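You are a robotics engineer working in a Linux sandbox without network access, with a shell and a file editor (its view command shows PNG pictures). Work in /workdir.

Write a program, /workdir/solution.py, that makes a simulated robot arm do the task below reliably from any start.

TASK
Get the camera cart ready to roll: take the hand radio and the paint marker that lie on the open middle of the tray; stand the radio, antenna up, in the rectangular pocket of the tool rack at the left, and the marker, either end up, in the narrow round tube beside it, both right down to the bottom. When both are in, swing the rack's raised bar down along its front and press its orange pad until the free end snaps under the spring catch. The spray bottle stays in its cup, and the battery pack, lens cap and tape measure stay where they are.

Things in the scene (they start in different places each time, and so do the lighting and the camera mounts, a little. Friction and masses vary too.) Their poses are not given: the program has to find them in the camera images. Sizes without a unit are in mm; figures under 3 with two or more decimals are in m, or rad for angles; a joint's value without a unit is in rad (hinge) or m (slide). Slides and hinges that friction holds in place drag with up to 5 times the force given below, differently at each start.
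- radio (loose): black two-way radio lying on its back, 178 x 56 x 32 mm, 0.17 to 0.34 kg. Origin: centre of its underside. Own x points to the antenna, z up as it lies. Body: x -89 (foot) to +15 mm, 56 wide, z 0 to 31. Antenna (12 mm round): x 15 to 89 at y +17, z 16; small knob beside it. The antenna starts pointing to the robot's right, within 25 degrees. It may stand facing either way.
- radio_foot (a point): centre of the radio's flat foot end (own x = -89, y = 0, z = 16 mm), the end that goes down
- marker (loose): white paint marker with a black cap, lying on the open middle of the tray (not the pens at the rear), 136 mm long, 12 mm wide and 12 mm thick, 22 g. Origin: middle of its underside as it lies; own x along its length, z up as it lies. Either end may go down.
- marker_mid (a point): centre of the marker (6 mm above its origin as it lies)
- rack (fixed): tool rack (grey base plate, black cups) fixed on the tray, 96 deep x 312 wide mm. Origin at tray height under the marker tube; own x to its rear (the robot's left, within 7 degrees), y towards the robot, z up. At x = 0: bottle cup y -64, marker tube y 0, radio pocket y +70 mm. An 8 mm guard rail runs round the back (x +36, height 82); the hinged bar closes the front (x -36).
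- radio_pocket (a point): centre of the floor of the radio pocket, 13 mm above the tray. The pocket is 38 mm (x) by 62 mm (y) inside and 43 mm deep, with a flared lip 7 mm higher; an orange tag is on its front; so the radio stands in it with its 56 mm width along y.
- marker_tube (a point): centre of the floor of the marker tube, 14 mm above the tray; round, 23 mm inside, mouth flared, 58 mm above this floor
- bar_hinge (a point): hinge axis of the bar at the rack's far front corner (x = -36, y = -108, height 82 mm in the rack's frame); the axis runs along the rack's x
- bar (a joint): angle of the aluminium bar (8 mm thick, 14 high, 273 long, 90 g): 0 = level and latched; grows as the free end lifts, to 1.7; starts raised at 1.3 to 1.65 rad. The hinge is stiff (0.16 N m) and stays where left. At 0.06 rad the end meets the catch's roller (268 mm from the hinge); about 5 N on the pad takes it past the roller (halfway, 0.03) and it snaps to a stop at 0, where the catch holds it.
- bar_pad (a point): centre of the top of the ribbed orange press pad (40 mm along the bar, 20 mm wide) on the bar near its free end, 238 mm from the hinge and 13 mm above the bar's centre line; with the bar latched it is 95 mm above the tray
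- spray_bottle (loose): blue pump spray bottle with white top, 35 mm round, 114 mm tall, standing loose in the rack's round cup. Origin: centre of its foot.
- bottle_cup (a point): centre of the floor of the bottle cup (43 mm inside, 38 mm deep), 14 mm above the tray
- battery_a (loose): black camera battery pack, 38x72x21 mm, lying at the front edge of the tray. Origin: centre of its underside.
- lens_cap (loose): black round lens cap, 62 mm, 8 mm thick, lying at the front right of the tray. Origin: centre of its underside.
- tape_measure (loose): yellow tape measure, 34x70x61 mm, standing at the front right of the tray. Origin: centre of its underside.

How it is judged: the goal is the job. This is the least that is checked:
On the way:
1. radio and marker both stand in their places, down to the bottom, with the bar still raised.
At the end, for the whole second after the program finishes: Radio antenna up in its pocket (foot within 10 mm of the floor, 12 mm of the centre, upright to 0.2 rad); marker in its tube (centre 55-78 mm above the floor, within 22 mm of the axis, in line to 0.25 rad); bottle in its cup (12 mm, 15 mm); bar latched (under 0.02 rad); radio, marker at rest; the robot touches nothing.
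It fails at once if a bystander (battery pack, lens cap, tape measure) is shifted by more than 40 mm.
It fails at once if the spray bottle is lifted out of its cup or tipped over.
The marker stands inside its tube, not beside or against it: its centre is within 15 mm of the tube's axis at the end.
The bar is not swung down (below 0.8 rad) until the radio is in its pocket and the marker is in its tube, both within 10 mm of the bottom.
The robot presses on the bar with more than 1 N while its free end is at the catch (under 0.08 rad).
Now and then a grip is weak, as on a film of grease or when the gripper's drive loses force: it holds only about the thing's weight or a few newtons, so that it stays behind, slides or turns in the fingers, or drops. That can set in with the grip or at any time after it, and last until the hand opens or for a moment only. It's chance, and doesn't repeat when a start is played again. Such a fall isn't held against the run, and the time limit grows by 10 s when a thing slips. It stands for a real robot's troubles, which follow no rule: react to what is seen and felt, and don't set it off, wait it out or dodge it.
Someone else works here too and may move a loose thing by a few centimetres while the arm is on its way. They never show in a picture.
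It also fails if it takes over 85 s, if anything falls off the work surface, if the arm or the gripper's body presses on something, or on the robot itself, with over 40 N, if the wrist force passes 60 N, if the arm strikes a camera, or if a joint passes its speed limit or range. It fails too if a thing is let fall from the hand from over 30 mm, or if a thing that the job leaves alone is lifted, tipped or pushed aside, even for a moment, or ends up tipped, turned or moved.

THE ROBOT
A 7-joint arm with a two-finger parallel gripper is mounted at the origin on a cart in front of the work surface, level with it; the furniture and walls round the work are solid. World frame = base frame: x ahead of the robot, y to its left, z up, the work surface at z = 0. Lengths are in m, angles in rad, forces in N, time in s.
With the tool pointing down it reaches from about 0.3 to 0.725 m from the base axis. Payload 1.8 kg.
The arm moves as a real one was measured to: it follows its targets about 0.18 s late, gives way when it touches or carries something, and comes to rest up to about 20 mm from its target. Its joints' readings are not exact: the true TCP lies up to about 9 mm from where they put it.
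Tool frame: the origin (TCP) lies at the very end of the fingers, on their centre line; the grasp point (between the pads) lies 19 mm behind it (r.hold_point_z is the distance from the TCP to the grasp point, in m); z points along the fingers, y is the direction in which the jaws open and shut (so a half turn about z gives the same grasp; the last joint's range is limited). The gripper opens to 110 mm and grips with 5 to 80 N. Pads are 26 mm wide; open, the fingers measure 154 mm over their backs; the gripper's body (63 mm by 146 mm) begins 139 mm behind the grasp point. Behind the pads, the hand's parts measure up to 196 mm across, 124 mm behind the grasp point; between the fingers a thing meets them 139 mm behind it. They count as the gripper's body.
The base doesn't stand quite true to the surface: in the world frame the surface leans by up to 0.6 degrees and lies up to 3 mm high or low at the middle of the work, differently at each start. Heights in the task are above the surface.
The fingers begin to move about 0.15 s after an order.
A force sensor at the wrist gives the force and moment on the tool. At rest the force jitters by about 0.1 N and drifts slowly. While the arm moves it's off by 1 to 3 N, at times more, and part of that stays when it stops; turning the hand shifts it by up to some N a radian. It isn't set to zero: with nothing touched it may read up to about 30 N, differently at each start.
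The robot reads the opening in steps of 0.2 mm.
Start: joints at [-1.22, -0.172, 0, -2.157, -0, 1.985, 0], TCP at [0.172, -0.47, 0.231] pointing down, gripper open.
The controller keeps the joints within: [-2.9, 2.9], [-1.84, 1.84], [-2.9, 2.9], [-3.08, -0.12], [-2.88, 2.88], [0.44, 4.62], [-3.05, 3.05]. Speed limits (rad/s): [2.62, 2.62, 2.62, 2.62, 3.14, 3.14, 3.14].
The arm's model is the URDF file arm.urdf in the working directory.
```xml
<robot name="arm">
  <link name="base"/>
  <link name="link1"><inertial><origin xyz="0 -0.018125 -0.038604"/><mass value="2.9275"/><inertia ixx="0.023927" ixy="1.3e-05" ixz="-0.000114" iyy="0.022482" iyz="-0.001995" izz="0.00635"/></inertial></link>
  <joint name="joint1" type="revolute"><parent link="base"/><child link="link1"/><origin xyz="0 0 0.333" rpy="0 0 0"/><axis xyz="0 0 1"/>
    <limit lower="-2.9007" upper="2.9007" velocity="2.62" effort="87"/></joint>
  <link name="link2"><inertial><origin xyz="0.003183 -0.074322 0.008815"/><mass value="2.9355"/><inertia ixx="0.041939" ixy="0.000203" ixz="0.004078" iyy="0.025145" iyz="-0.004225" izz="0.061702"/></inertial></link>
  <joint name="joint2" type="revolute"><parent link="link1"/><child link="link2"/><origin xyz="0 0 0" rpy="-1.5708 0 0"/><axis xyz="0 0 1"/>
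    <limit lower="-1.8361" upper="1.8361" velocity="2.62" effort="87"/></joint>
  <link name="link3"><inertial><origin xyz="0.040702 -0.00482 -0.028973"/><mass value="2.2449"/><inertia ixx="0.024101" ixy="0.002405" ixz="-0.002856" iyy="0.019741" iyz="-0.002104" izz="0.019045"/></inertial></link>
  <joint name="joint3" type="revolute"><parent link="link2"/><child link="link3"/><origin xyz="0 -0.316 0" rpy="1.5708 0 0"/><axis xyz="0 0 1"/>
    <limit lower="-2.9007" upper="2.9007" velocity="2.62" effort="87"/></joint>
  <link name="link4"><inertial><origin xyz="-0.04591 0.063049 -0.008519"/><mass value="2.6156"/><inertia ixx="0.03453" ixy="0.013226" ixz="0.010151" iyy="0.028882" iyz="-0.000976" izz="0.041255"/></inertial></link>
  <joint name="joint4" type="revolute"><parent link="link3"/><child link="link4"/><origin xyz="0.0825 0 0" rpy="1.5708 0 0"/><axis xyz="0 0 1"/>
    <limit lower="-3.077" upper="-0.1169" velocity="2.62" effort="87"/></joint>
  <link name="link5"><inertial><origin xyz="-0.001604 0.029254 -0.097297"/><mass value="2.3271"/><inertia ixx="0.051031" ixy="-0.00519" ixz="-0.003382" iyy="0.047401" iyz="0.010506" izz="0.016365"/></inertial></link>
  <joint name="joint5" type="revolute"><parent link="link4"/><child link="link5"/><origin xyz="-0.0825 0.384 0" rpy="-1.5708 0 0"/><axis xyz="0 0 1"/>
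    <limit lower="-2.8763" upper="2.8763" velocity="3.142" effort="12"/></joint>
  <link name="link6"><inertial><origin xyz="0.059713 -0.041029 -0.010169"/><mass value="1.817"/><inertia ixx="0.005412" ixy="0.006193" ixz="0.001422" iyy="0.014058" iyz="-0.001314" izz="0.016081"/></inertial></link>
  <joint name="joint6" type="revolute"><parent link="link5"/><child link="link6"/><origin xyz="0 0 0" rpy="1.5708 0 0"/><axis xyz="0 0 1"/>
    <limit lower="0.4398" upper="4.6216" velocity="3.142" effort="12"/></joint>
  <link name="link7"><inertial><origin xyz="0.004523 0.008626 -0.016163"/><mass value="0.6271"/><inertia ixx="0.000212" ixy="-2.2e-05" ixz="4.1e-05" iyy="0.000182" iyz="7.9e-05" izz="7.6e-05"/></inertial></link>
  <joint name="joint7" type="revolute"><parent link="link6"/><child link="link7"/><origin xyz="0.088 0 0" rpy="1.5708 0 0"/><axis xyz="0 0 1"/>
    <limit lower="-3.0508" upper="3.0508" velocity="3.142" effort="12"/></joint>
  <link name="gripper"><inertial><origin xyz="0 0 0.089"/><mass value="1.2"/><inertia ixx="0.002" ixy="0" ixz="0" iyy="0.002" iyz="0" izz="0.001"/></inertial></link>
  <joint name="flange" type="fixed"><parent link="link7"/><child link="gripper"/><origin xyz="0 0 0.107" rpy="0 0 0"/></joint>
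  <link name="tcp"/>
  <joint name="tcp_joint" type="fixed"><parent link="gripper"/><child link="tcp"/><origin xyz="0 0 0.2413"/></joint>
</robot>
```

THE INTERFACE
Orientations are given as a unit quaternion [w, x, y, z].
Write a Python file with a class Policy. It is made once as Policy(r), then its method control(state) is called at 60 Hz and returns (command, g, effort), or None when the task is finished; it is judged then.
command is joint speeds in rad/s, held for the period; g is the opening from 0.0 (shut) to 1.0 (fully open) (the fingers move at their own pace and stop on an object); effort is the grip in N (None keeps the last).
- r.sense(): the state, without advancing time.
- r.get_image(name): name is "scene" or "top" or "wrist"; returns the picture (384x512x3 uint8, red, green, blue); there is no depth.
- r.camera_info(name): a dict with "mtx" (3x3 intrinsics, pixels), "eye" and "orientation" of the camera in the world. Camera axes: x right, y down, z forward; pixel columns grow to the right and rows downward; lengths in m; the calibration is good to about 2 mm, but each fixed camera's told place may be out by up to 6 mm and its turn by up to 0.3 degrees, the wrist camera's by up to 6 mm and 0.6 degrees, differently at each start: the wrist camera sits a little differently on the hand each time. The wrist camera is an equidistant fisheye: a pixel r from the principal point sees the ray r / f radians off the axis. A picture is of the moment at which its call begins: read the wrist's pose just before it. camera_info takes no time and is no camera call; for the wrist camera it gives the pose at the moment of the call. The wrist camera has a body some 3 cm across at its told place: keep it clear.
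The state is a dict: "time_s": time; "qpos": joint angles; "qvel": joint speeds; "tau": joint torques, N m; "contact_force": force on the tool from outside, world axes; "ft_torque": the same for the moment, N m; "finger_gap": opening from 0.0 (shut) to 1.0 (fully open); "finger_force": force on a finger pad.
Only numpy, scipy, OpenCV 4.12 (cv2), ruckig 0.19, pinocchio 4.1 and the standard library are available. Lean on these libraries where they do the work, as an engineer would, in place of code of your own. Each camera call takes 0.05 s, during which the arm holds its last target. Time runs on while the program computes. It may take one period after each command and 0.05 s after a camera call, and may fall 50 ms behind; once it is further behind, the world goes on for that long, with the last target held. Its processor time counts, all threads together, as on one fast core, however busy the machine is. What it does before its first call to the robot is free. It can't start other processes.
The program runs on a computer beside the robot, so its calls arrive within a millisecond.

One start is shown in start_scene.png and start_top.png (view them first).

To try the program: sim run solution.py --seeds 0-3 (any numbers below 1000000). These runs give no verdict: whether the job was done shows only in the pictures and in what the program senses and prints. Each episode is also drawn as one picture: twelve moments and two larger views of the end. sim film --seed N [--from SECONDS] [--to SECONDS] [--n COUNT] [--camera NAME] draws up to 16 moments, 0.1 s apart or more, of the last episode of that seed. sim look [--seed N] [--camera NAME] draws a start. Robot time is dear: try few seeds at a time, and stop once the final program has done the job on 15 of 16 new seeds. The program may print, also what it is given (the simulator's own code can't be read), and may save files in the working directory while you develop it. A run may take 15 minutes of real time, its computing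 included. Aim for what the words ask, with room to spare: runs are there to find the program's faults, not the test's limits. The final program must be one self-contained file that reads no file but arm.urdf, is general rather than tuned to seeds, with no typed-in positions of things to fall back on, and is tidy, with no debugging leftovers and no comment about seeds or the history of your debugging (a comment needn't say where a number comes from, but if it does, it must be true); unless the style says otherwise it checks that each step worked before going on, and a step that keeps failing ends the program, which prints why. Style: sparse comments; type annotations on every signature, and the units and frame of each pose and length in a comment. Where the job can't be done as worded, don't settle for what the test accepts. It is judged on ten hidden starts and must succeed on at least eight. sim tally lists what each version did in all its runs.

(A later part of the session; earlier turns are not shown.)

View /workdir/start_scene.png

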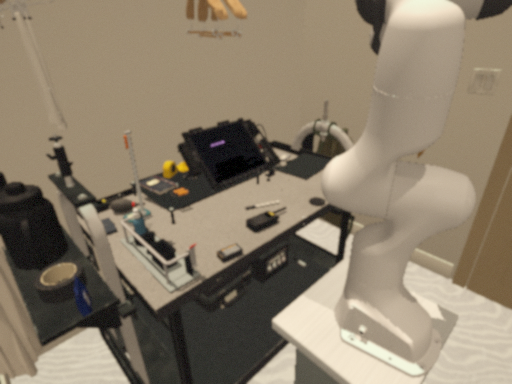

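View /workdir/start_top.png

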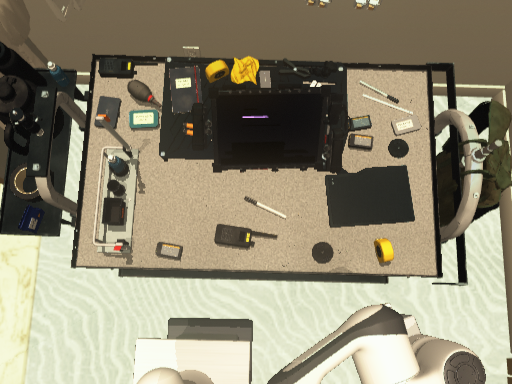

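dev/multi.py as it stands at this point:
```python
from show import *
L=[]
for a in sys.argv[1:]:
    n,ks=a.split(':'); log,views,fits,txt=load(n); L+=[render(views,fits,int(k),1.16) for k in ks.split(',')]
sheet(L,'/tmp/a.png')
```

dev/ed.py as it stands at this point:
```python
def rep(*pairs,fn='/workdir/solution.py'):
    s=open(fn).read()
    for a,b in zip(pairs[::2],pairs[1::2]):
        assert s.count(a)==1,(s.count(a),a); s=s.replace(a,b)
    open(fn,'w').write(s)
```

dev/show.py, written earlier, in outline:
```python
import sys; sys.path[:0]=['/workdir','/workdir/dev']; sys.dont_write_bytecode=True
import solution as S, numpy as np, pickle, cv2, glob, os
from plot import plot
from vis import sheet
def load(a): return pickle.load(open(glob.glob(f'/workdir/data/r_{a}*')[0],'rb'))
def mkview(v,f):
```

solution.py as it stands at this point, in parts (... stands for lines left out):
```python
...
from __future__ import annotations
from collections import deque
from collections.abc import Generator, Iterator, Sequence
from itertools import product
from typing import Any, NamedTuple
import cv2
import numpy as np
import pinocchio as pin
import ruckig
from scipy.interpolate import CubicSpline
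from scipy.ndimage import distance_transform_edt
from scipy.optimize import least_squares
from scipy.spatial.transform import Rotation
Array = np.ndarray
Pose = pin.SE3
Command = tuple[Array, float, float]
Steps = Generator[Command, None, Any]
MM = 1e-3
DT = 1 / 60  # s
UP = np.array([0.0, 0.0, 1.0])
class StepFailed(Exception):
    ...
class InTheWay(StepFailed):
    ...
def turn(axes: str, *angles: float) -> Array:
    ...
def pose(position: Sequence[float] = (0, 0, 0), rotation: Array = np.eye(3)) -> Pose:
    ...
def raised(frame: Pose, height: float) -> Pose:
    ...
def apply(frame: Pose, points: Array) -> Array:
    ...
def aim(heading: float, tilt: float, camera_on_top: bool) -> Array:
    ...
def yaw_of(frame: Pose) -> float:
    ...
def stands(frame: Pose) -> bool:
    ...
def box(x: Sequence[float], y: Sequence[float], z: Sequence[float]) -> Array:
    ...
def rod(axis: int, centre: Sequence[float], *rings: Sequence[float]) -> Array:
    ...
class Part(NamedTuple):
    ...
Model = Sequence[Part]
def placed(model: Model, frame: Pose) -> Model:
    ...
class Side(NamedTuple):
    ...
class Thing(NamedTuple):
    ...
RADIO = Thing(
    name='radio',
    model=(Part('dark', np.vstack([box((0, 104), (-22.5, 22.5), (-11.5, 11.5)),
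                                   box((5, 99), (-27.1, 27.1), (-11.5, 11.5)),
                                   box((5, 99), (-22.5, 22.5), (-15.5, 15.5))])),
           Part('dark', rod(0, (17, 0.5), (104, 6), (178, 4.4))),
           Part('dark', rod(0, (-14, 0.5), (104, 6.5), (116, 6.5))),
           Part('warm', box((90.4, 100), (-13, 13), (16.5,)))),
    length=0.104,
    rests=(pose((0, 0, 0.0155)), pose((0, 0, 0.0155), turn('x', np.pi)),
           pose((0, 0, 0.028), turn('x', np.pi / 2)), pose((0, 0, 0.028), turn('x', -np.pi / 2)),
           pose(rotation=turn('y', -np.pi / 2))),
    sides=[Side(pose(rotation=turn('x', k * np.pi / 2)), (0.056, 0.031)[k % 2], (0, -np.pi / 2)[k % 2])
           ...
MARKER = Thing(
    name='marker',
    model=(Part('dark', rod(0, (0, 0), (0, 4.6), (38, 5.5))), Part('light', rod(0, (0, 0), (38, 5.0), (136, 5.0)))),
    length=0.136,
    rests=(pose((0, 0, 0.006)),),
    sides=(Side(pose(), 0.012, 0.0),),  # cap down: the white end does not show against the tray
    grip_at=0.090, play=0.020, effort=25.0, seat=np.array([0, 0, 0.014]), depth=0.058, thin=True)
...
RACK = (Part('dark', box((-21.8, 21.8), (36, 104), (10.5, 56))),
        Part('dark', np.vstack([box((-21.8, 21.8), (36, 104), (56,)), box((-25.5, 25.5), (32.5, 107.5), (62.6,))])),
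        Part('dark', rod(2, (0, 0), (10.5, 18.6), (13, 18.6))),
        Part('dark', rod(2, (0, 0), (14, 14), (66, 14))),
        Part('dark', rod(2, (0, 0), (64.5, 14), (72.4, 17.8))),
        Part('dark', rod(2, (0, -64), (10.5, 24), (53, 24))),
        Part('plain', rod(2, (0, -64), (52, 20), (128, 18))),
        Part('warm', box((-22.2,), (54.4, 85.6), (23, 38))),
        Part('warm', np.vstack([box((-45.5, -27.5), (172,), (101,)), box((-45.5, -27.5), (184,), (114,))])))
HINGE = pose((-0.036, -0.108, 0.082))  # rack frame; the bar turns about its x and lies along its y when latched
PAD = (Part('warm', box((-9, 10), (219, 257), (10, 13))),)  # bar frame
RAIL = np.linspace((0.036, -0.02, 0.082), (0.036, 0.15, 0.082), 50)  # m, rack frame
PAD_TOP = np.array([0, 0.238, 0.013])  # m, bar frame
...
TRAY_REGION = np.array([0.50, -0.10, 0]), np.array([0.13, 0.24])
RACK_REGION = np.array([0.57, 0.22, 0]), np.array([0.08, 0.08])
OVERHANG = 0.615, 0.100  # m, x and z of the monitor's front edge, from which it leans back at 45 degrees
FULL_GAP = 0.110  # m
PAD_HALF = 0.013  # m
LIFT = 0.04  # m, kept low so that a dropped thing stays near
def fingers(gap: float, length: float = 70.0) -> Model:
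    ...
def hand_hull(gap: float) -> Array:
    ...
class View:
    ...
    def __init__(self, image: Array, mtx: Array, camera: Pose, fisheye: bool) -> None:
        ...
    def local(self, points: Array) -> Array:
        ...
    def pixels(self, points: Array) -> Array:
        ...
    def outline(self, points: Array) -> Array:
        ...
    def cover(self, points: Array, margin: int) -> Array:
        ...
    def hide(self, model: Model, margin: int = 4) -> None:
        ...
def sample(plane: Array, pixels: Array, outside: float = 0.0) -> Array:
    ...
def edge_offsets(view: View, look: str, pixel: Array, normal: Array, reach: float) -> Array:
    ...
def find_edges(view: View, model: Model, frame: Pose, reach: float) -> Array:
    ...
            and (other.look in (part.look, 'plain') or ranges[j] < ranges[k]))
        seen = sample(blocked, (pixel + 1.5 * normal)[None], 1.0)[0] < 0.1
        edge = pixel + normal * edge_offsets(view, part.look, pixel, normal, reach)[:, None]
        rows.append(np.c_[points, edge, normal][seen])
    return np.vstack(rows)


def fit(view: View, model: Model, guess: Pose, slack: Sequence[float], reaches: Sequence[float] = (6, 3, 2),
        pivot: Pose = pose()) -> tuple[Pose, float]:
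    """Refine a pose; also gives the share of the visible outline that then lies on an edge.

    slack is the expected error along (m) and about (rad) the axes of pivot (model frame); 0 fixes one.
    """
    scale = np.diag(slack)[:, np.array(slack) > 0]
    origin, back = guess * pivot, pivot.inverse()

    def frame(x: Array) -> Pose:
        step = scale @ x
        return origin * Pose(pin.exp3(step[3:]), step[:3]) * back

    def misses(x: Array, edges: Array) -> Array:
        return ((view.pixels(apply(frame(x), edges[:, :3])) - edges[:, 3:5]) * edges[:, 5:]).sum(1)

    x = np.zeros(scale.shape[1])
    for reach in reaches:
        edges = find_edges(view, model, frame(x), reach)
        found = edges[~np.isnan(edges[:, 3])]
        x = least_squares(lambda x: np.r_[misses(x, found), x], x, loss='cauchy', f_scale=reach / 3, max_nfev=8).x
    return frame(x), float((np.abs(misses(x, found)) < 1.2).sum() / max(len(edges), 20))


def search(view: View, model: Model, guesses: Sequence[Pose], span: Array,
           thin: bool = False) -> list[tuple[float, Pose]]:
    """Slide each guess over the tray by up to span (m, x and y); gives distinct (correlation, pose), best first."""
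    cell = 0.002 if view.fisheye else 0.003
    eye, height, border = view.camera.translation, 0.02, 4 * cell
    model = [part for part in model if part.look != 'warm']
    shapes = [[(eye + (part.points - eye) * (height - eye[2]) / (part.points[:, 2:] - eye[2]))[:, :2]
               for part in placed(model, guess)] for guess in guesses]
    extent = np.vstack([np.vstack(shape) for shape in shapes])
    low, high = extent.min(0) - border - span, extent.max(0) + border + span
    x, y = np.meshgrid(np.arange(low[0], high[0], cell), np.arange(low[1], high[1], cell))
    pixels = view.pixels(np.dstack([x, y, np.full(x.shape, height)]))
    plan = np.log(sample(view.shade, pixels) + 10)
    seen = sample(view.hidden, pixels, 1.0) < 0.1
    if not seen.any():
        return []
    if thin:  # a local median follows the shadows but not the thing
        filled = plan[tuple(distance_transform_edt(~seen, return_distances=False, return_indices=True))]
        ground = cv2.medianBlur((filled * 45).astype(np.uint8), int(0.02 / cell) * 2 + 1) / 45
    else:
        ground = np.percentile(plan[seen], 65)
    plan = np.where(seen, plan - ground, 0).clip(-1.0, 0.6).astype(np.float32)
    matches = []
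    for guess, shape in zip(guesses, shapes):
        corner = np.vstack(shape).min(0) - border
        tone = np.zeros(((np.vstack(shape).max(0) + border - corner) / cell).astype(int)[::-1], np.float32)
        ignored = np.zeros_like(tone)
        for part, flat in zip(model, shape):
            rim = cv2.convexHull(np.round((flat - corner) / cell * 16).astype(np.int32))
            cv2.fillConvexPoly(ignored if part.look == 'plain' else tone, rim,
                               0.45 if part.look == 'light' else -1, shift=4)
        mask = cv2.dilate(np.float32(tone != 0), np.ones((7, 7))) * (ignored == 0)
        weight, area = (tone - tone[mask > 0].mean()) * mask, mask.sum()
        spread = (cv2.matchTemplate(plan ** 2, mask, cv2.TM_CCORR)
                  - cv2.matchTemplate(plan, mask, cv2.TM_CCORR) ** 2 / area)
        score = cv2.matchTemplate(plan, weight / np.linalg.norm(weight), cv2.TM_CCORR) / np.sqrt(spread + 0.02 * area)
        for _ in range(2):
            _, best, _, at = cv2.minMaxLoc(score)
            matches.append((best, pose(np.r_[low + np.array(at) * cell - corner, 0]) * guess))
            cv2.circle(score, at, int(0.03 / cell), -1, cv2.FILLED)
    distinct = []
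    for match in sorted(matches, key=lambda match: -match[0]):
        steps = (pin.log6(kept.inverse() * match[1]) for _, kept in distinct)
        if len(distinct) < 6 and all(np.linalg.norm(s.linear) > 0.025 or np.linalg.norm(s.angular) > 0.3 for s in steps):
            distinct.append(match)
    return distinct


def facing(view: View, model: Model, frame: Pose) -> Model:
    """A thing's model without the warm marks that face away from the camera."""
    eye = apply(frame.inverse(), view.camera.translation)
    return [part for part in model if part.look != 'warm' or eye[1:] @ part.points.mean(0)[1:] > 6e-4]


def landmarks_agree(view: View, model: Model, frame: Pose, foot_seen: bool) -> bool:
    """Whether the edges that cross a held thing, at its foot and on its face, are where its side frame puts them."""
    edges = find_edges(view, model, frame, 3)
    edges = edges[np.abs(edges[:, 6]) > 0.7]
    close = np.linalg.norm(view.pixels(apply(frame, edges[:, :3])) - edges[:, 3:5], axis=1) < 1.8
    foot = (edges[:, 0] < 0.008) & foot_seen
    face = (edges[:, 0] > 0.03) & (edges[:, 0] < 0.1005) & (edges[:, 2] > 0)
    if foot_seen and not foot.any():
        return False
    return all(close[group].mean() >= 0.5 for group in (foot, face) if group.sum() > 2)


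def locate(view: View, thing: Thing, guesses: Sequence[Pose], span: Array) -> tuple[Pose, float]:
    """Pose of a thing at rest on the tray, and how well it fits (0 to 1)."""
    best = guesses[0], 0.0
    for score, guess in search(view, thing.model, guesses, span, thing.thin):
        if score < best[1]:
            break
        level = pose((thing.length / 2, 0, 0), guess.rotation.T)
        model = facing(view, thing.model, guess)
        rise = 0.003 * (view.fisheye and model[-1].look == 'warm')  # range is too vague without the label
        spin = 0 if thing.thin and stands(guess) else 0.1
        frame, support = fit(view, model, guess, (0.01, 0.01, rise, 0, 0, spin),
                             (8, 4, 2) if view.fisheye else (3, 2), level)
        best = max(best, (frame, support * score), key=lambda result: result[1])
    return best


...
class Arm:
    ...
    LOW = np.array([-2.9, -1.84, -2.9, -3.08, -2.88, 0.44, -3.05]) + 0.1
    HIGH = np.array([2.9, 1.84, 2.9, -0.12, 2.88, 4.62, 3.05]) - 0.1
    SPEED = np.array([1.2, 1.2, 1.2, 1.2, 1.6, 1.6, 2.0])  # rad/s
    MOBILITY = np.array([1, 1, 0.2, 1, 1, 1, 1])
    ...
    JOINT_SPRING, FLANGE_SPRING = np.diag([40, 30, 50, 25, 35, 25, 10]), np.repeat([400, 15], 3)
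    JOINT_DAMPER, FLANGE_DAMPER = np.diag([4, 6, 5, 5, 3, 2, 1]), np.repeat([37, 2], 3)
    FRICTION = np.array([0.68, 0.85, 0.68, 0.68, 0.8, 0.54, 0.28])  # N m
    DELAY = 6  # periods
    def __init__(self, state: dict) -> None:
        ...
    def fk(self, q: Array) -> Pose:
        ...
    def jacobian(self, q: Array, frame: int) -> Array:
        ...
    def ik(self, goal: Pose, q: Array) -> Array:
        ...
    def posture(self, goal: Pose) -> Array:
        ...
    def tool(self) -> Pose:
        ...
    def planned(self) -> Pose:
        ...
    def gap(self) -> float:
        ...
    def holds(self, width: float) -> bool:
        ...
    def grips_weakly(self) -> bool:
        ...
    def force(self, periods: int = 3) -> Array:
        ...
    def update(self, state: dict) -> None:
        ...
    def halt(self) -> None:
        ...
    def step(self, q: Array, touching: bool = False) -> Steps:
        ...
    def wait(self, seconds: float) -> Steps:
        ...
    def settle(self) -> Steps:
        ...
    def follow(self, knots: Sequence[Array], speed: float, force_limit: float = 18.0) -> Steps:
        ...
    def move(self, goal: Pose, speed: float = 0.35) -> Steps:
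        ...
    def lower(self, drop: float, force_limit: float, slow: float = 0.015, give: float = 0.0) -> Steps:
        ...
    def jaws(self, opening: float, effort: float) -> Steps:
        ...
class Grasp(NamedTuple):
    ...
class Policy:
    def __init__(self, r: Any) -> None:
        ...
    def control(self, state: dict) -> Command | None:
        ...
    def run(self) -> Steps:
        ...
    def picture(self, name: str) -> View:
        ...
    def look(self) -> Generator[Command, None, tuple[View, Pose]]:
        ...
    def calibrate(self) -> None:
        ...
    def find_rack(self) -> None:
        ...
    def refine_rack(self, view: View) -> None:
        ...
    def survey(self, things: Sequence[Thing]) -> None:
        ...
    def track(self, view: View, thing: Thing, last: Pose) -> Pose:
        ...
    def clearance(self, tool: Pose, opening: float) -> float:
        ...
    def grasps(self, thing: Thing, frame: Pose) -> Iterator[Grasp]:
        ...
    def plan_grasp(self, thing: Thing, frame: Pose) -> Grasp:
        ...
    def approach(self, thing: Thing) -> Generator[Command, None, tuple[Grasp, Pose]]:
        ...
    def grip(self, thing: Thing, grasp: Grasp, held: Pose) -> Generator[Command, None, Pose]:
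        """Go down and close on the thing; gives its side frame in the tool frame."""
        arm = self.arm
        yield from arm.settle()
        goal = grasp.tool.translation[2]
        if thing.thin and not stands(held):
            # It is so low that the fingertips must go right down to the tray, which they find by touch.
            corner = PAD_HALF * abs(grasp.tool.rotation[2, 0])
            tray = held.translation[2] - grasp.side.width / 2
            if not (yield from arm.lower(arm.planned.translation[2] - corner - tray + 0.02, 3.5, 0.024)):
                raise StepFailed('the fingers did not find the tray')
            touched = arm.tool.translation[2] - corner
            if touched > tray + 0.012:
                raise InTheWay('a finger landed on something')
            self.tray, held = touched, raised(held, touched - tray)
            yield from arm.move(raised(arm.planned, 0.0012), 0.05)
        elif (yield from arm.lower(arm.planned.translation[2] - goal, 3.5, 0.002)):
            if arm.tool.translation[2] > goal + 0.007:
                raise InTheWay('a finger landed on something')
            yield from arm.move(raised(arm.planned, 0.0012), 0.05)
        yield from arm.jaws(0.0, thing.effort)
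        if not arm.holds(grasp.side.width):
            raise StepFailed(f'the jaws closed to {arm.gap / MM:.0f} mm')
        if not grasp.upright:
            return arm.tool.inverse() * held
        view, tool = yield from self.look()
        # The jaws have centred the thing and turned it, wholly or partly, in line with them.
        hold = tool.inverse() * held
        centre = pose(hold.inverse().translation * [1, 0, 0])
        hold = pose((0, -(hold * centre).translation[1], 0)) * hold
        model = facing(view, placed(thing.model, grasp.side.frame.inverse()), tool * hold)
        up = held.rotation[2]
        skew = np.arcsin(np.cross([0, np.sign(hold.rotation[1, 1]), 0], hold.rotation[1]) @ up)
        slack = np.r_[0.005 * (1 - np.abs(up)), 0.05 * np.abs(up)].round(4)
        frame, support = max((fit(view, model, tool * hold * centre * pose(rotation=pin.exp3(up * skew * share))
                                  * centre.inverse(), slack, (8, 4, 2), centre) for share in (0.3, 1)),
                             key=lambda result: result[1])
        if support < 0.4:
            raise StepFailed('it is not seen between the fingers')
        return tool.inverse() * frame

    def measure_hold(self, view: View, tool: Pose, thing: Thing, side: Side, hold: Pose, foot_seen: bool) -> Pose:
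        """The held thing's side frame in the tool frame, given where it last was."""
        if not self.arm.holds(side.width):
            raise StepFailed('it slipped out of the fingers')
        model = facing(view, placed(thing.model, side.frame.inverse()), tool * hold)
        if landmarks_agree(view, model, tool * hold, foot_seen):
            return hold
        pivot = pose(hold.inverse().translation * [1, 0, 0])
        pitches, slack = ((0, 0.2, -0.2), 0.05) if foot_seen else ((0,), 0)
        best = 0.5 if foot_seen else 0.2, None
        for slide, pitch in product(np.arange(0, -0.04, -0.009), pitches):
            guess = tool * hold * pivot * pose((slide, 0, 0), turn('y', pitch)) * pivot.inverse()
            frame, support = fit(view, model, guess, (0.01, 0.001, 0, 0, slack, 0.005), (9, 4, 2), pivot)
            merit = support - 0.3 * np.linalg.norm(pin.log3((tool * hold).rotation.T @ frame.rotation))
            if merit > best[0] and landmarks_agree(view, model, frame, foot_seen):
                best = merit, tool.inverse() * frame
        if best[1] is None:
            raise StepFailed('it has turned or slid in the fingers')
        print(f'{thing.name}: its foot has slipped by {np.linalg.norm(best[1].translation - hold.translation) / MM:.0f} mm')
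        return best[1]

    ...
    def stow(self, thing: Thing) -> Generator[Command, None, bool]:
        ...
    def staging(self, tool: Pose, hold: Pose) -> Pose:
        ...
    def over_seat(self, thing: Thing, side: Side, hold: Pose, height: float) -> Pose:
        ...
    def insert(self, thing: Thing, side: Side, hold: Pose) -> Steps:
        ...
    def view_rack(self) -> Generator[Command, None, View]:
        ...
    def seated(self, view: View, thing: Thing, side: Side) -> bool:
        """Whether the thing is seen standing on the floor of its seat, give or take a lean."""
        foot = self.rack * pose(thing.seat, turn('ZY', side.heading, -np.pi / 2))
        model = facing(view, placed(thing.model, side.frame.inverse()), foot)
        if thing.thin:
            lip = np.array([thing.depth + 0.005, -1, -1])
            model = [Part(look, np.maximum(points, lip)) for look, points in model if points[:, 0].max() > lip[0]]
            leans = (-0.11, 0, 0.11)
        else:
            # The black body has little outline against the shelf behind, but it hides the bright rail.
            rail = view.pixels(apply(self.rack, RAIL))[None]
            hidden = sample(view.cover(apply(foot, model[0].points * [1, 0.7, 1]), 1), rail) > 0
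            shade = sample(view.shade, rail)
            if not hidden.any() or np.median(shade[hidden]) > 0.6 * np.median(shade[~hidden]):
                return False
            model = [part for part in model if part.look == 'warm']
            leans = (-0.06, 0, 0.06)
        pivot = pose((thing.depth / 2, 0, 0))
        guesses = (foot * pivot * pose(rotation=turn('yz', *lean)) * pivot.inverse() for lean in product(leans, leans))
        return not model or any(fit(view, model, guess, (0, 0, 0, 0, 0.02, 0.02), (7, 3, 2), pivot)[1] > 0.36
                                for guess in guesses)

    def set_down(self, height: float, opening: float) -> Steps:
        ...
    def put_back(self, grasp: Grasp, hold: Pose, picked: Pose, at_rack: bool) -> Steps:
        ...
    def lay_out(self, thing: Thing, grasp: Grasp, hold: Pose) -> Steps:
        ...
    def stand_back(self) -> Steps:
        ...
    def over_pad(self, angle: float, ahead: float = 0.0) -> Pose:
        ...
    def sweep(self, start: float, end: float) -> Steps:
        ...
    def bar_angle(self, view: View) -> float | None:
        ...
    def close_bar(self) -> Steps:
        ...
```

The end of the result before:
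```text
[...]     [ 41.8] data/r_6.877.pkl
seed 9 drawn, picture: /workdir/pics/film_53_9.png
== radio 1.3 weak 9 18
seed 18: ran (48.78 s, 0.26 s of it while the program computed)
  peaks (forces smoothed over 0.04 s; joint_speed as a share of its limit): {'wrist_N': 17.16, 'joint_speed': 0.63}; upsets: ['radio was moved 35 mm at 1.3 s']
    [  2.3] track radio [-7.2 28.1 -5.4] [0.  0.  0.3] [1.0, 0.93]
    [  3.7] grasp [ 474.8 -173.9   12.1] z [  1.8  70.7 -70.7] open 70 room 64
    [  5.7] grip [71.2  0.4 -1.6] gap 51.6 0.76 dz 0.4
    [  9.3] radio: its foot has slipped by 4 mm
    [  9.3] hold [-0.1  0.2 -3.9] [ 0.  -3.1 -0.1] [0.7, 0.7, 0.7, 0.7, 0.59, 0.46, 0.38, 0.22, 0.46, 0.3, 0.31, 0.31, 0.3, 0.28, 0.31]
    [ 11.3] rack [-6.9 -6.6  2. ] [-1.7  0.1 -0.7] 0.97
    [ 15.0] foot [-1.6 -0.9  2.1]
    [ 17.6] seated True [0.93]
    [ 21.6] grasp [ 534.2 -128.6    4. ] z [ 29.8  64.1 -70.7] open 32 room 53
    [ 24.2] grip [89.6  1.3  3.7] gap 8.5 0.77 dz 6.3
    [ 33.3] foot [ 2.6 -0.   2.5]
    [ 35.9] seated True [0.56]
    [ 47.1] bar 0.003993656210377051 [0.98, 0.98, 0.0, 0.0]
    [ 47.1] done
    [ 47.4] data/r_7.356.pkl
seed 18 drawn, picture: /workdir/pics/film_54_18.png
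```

```bash
cd /workdir; python3 dev/multi.py 7.554:15,16,17 6.877:15,16,17 17.296:10,11,12 7.356:6,7,8
```

View /tmp/a.png

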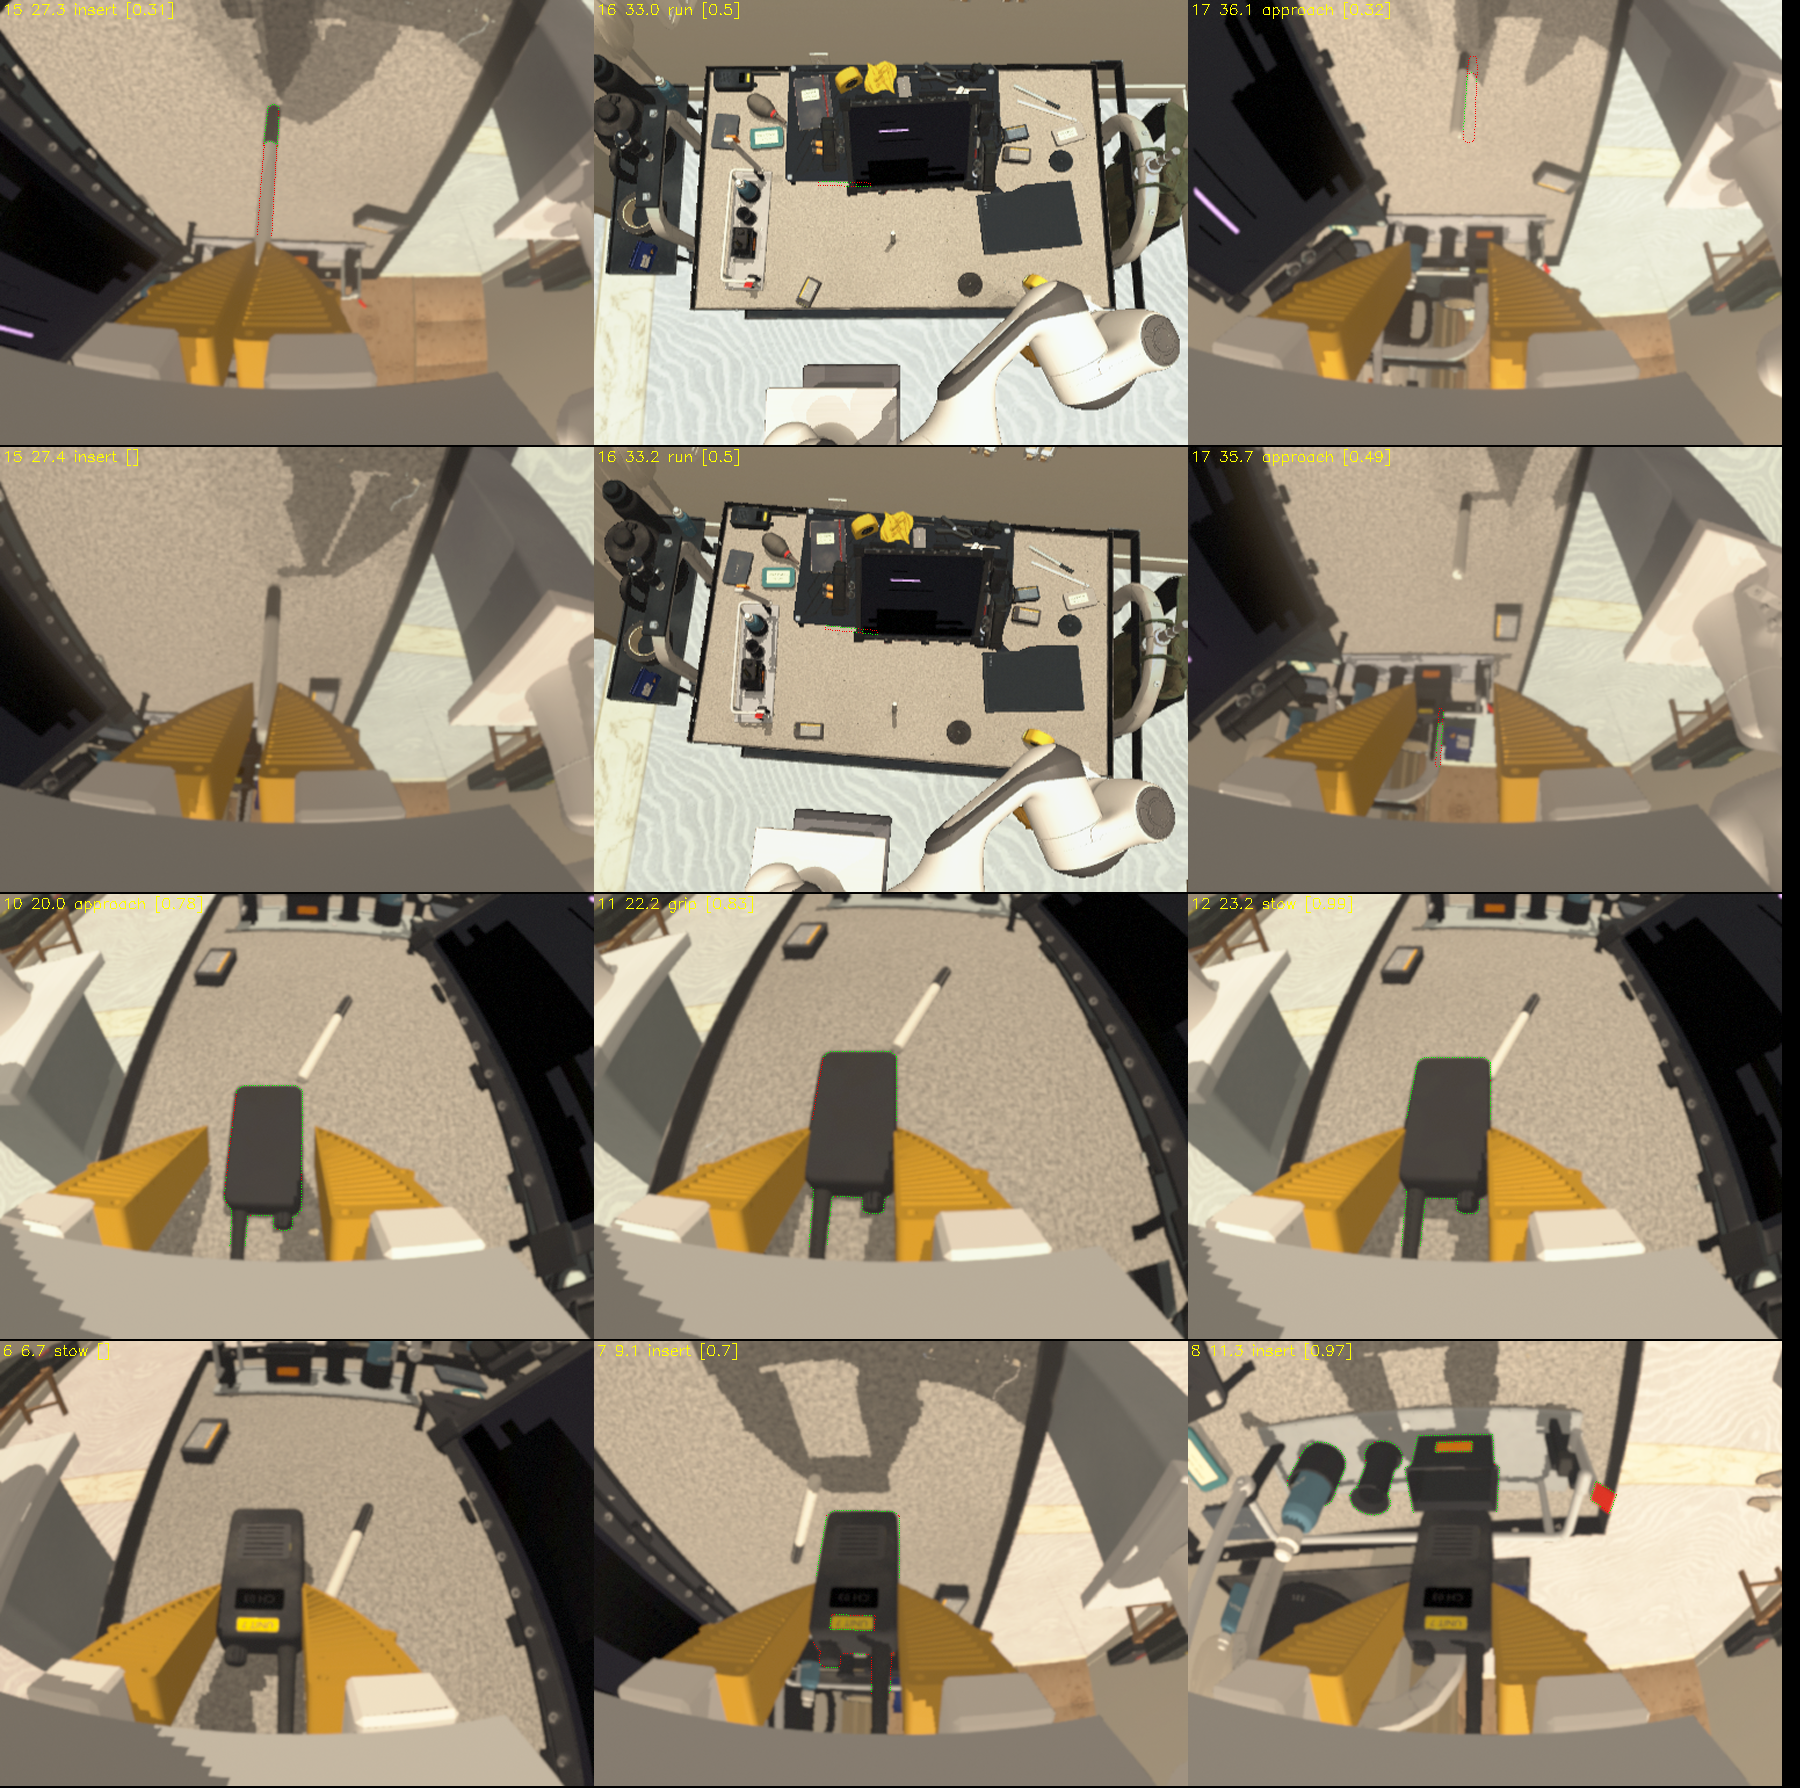

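```bash
cd /workdir; cat > /tmp/e4.py <<'E'
import sys; sys.path.insert(0,'dev')
from ed import rep
s=open('solution.py').read()
def between(a,b): return s[s.index(a):s.index(b)]
rep(between("def facing(","def landmarks_agree("),'''def visible(view: View, model: Model, frame: Pose) -> Model:
    """The parts of a thing's model that can be made out against the tray."""
    eye = apply(frame.inverse(), view.camera.translation)
    parts = []
    for part in model:
        start = part.points[:, 0].min()
        if part.look == 'light' and stands(frame):  # in shade it matches the tray, and only its collar shows
            parts += [Part('light', np.minimum(part.points, [start + 0.003, 1, 1])),
                      Part('plain', np.maximum(part.points, [start + 0.008, -1, -1]))]
        elif part.look != 'warm' or eye[1:] @ part.points.mean(0)[1:] > 6e-4:
            parts.append(part)
    return parts


''',
"    for score, guess in search(view, thing.model, guesses,","    for score, guess in search(view, visible(view, thing.model, guesses[0]), guesses,",
"model = facing(view, thing.model, guess)","model = visible(view, thing.model, guess)",
"        model = facing(view, placed(thing.model, grasp.side","        model = visible(view, placed(thing.model, grasp.side",
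"model = facing(view, placed(thing.model, side.frame.inverse()), tool * hold)","model = visible(view, placed(thing.model, side.frame.inverse()), tool * hold)",
"model = facing(view, placed(thing.model, side.frame.inverse()), foot)","model = placed(thing.model, side.frame.inverse())",
"[part for part in model if part.look == 'warm']","[part for part in visible(view, model, foot) if part.look == 'warm']",
between("def fit(","def search("),'''def fit(view: View, model: Model, guess: Pose, slack: Sequence[float], reaches: Sequence[float] = (6, 3, 2),
        pivot: Pose = pose(), swell: float = 0.0) -> tuple[Pose, float]:
    """Refine a pose; also gives the share of the visible outline that then lies on an edge.

    slack is the expected error along (m) and about (rad) the axes of pivot (model frame); 0 fixes one.
    swell is the expected error (pixels) in the outline's half width, which then says little about range.
    """
    scale = np.diag([*slack, swell])
    scale = scale[:, scale.any(0)]
    origin, back = guess * pivot, pivot.inverse()

    def frame(x: Array) -> Pose:
        step = scale @ x
        return origin * Pose(pin.exp3(step[3:6]), step[:3]) * back

    def misses(x: Array, edges: Array) -> Array:
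        offset = view.pixels(apply(frame(x), edges[:, :3])) - edges[:, 3:5]
        return (offset * edges[:, 5:]).sum(1) + scale[6] @ x * edges[:, 5] ** 2

    def residuals(x: Array, edges: Array, spread: float) -> Array:
        miss = misses(x, edges)
        return np.r_[np.sign(miss) * spread * np.sqrt(np.log1p((miss / spread) ** 2)), x]

    x = np.zeros(scale.shape[1])
    for reach in reaches:
        edges = find_edges(view, model, frame(x), reach)
        found = edges[~np.isnan(edges[:, 3])]
        x = least_squares(residuals, x, args=(found, reach / 3), max_nfev=10).x
    return frame(x), float((np.abs(misses(x, found)) < 1.2).sum() / max(len(edges), 20))


''')
E
python3 /tmp/e4.py
cat > dev/t_hold.py <<'E'
from show import *
os.chdir('/workdir'); np.set_printoptions(precision=1,suppress=True); A=None; R={}
for f in sorted(glob.glob('data/r_*')):
    log,views,fits,txt=pickle.load(open(f,'rb')); A=A or S.Arm(log[0][0])
    if any('slip' in t or 'turned' in t for t in txt): continue
    for k,v in enumerate(views):
        F=[x for x in fits if x[0]==k and x[1] in('<genexpr>','grip')]
        if v['who']=='grip' and F and k+2<len(views) and views[k+2]['who']=='insert':
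            F=max(F,key=lambda x:x[5]); hold=A.fk(v['st']['qpos']).inverse()*S.Pose(F[4]); th=S.MARKER if len(F[2])==2 else S.RADIO
            for dk in (1,2):
                w=views[k+dk]; tool=A.fk(w['st']['qpos']); V=S.View(w['img'],w['info']['mtx'],tool*S.Pose(w['mount']),True); V.hide(S.placed(S.fingers(w['st']['finger_gap']*.11,125),tool)); V.hidden[305:]=1
                M=S.visible(V,th.model,tool*hold); piv=S.pose(hold.inverse().translation*[1,0,0])
                for sw in (0,2):
                    X,q=S.fit(V,M,tool*hold,(.01,.001,0,0,.05,.005),(9,4,2),piv,sw); R.setdefault((th.name,dk,sw),[]).append(np.r_[((tool*hold).inverse()*X).translation*1e3,q*10,S.landmarks_agree(V,M,tool*hold,True)])
for k,v in sorted(R.items()): print(k,len(v),np.mean(v,0),np.std(v,0),np.min(v,0)[3:])
for n,k in(('7.554',17),('6.877',17)):
    log,views,fits,txt=load(n); F=[x for x in fits if x[0]==k]; V=mkview(views[k],F[0]); tool=A.fk(views[k]['st']['qpos']); 
    g=S.pose(tool.translation*[1,1,0]+[0,-.006,.002],S.turn('ZY',np.pi/2,-np.pi/2)); X,q=S.locate(V,S.MARKER,[g],np.full(2,.03)); print((X.translation-g.translation)*1e3,q)
E
python3 dev/t_hold.py
```

```text
('marker', 1, 0) 8 [0.7 0.2 1.1 8.  1. ] [0.4 0.3 0.8 0.3 0. ] [7.5 1. ]
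('marker', 1, 2) 8 [0.5 0.3 0.8 8.7 1. ] [0.3 0.2 0.5 0.5 0. ] [7.7 1. ]
('marker', 2, 0) 8 [0.6 0.4 1.4 7.6 1. ] [0.2 0.4 0.5 0.4 0. ] [6.8 1. ]
('marker', 2, 2) 8 [0.4 0.5 0.6 8.6 1. ] [0.2 0.3 0.5 0.2 0. ] [8.2 1. ]
('radio', 1, 0) 8 [0.2 0.  0.  9.1 1. ] [0.2 0.1 0.3 0.2 0. ] [8.6 1. ]
('radio', 1, 2) 8 [0.2 0.  0.2 9.1 1. ] [0.2 0.1 0.3 0.3 0. ] [8.4 1. ]
('radio', 2, 0) 8 [-0.1  0.2  0.2  7.8  1. ] [0.2 0.1 0.4 0.5 0. ] [7. 1.]
('radio', 2, 2) 8 [-0.   0.3  0.4  8.   1. ] [0.2 0.1 0.3 0.4 0. ] [7.4 1. ]
[ 0.7 -3.2  0. ] 0.4482493862029045
[  1.1 -11.1   0. ] 0.4921307794509396
```

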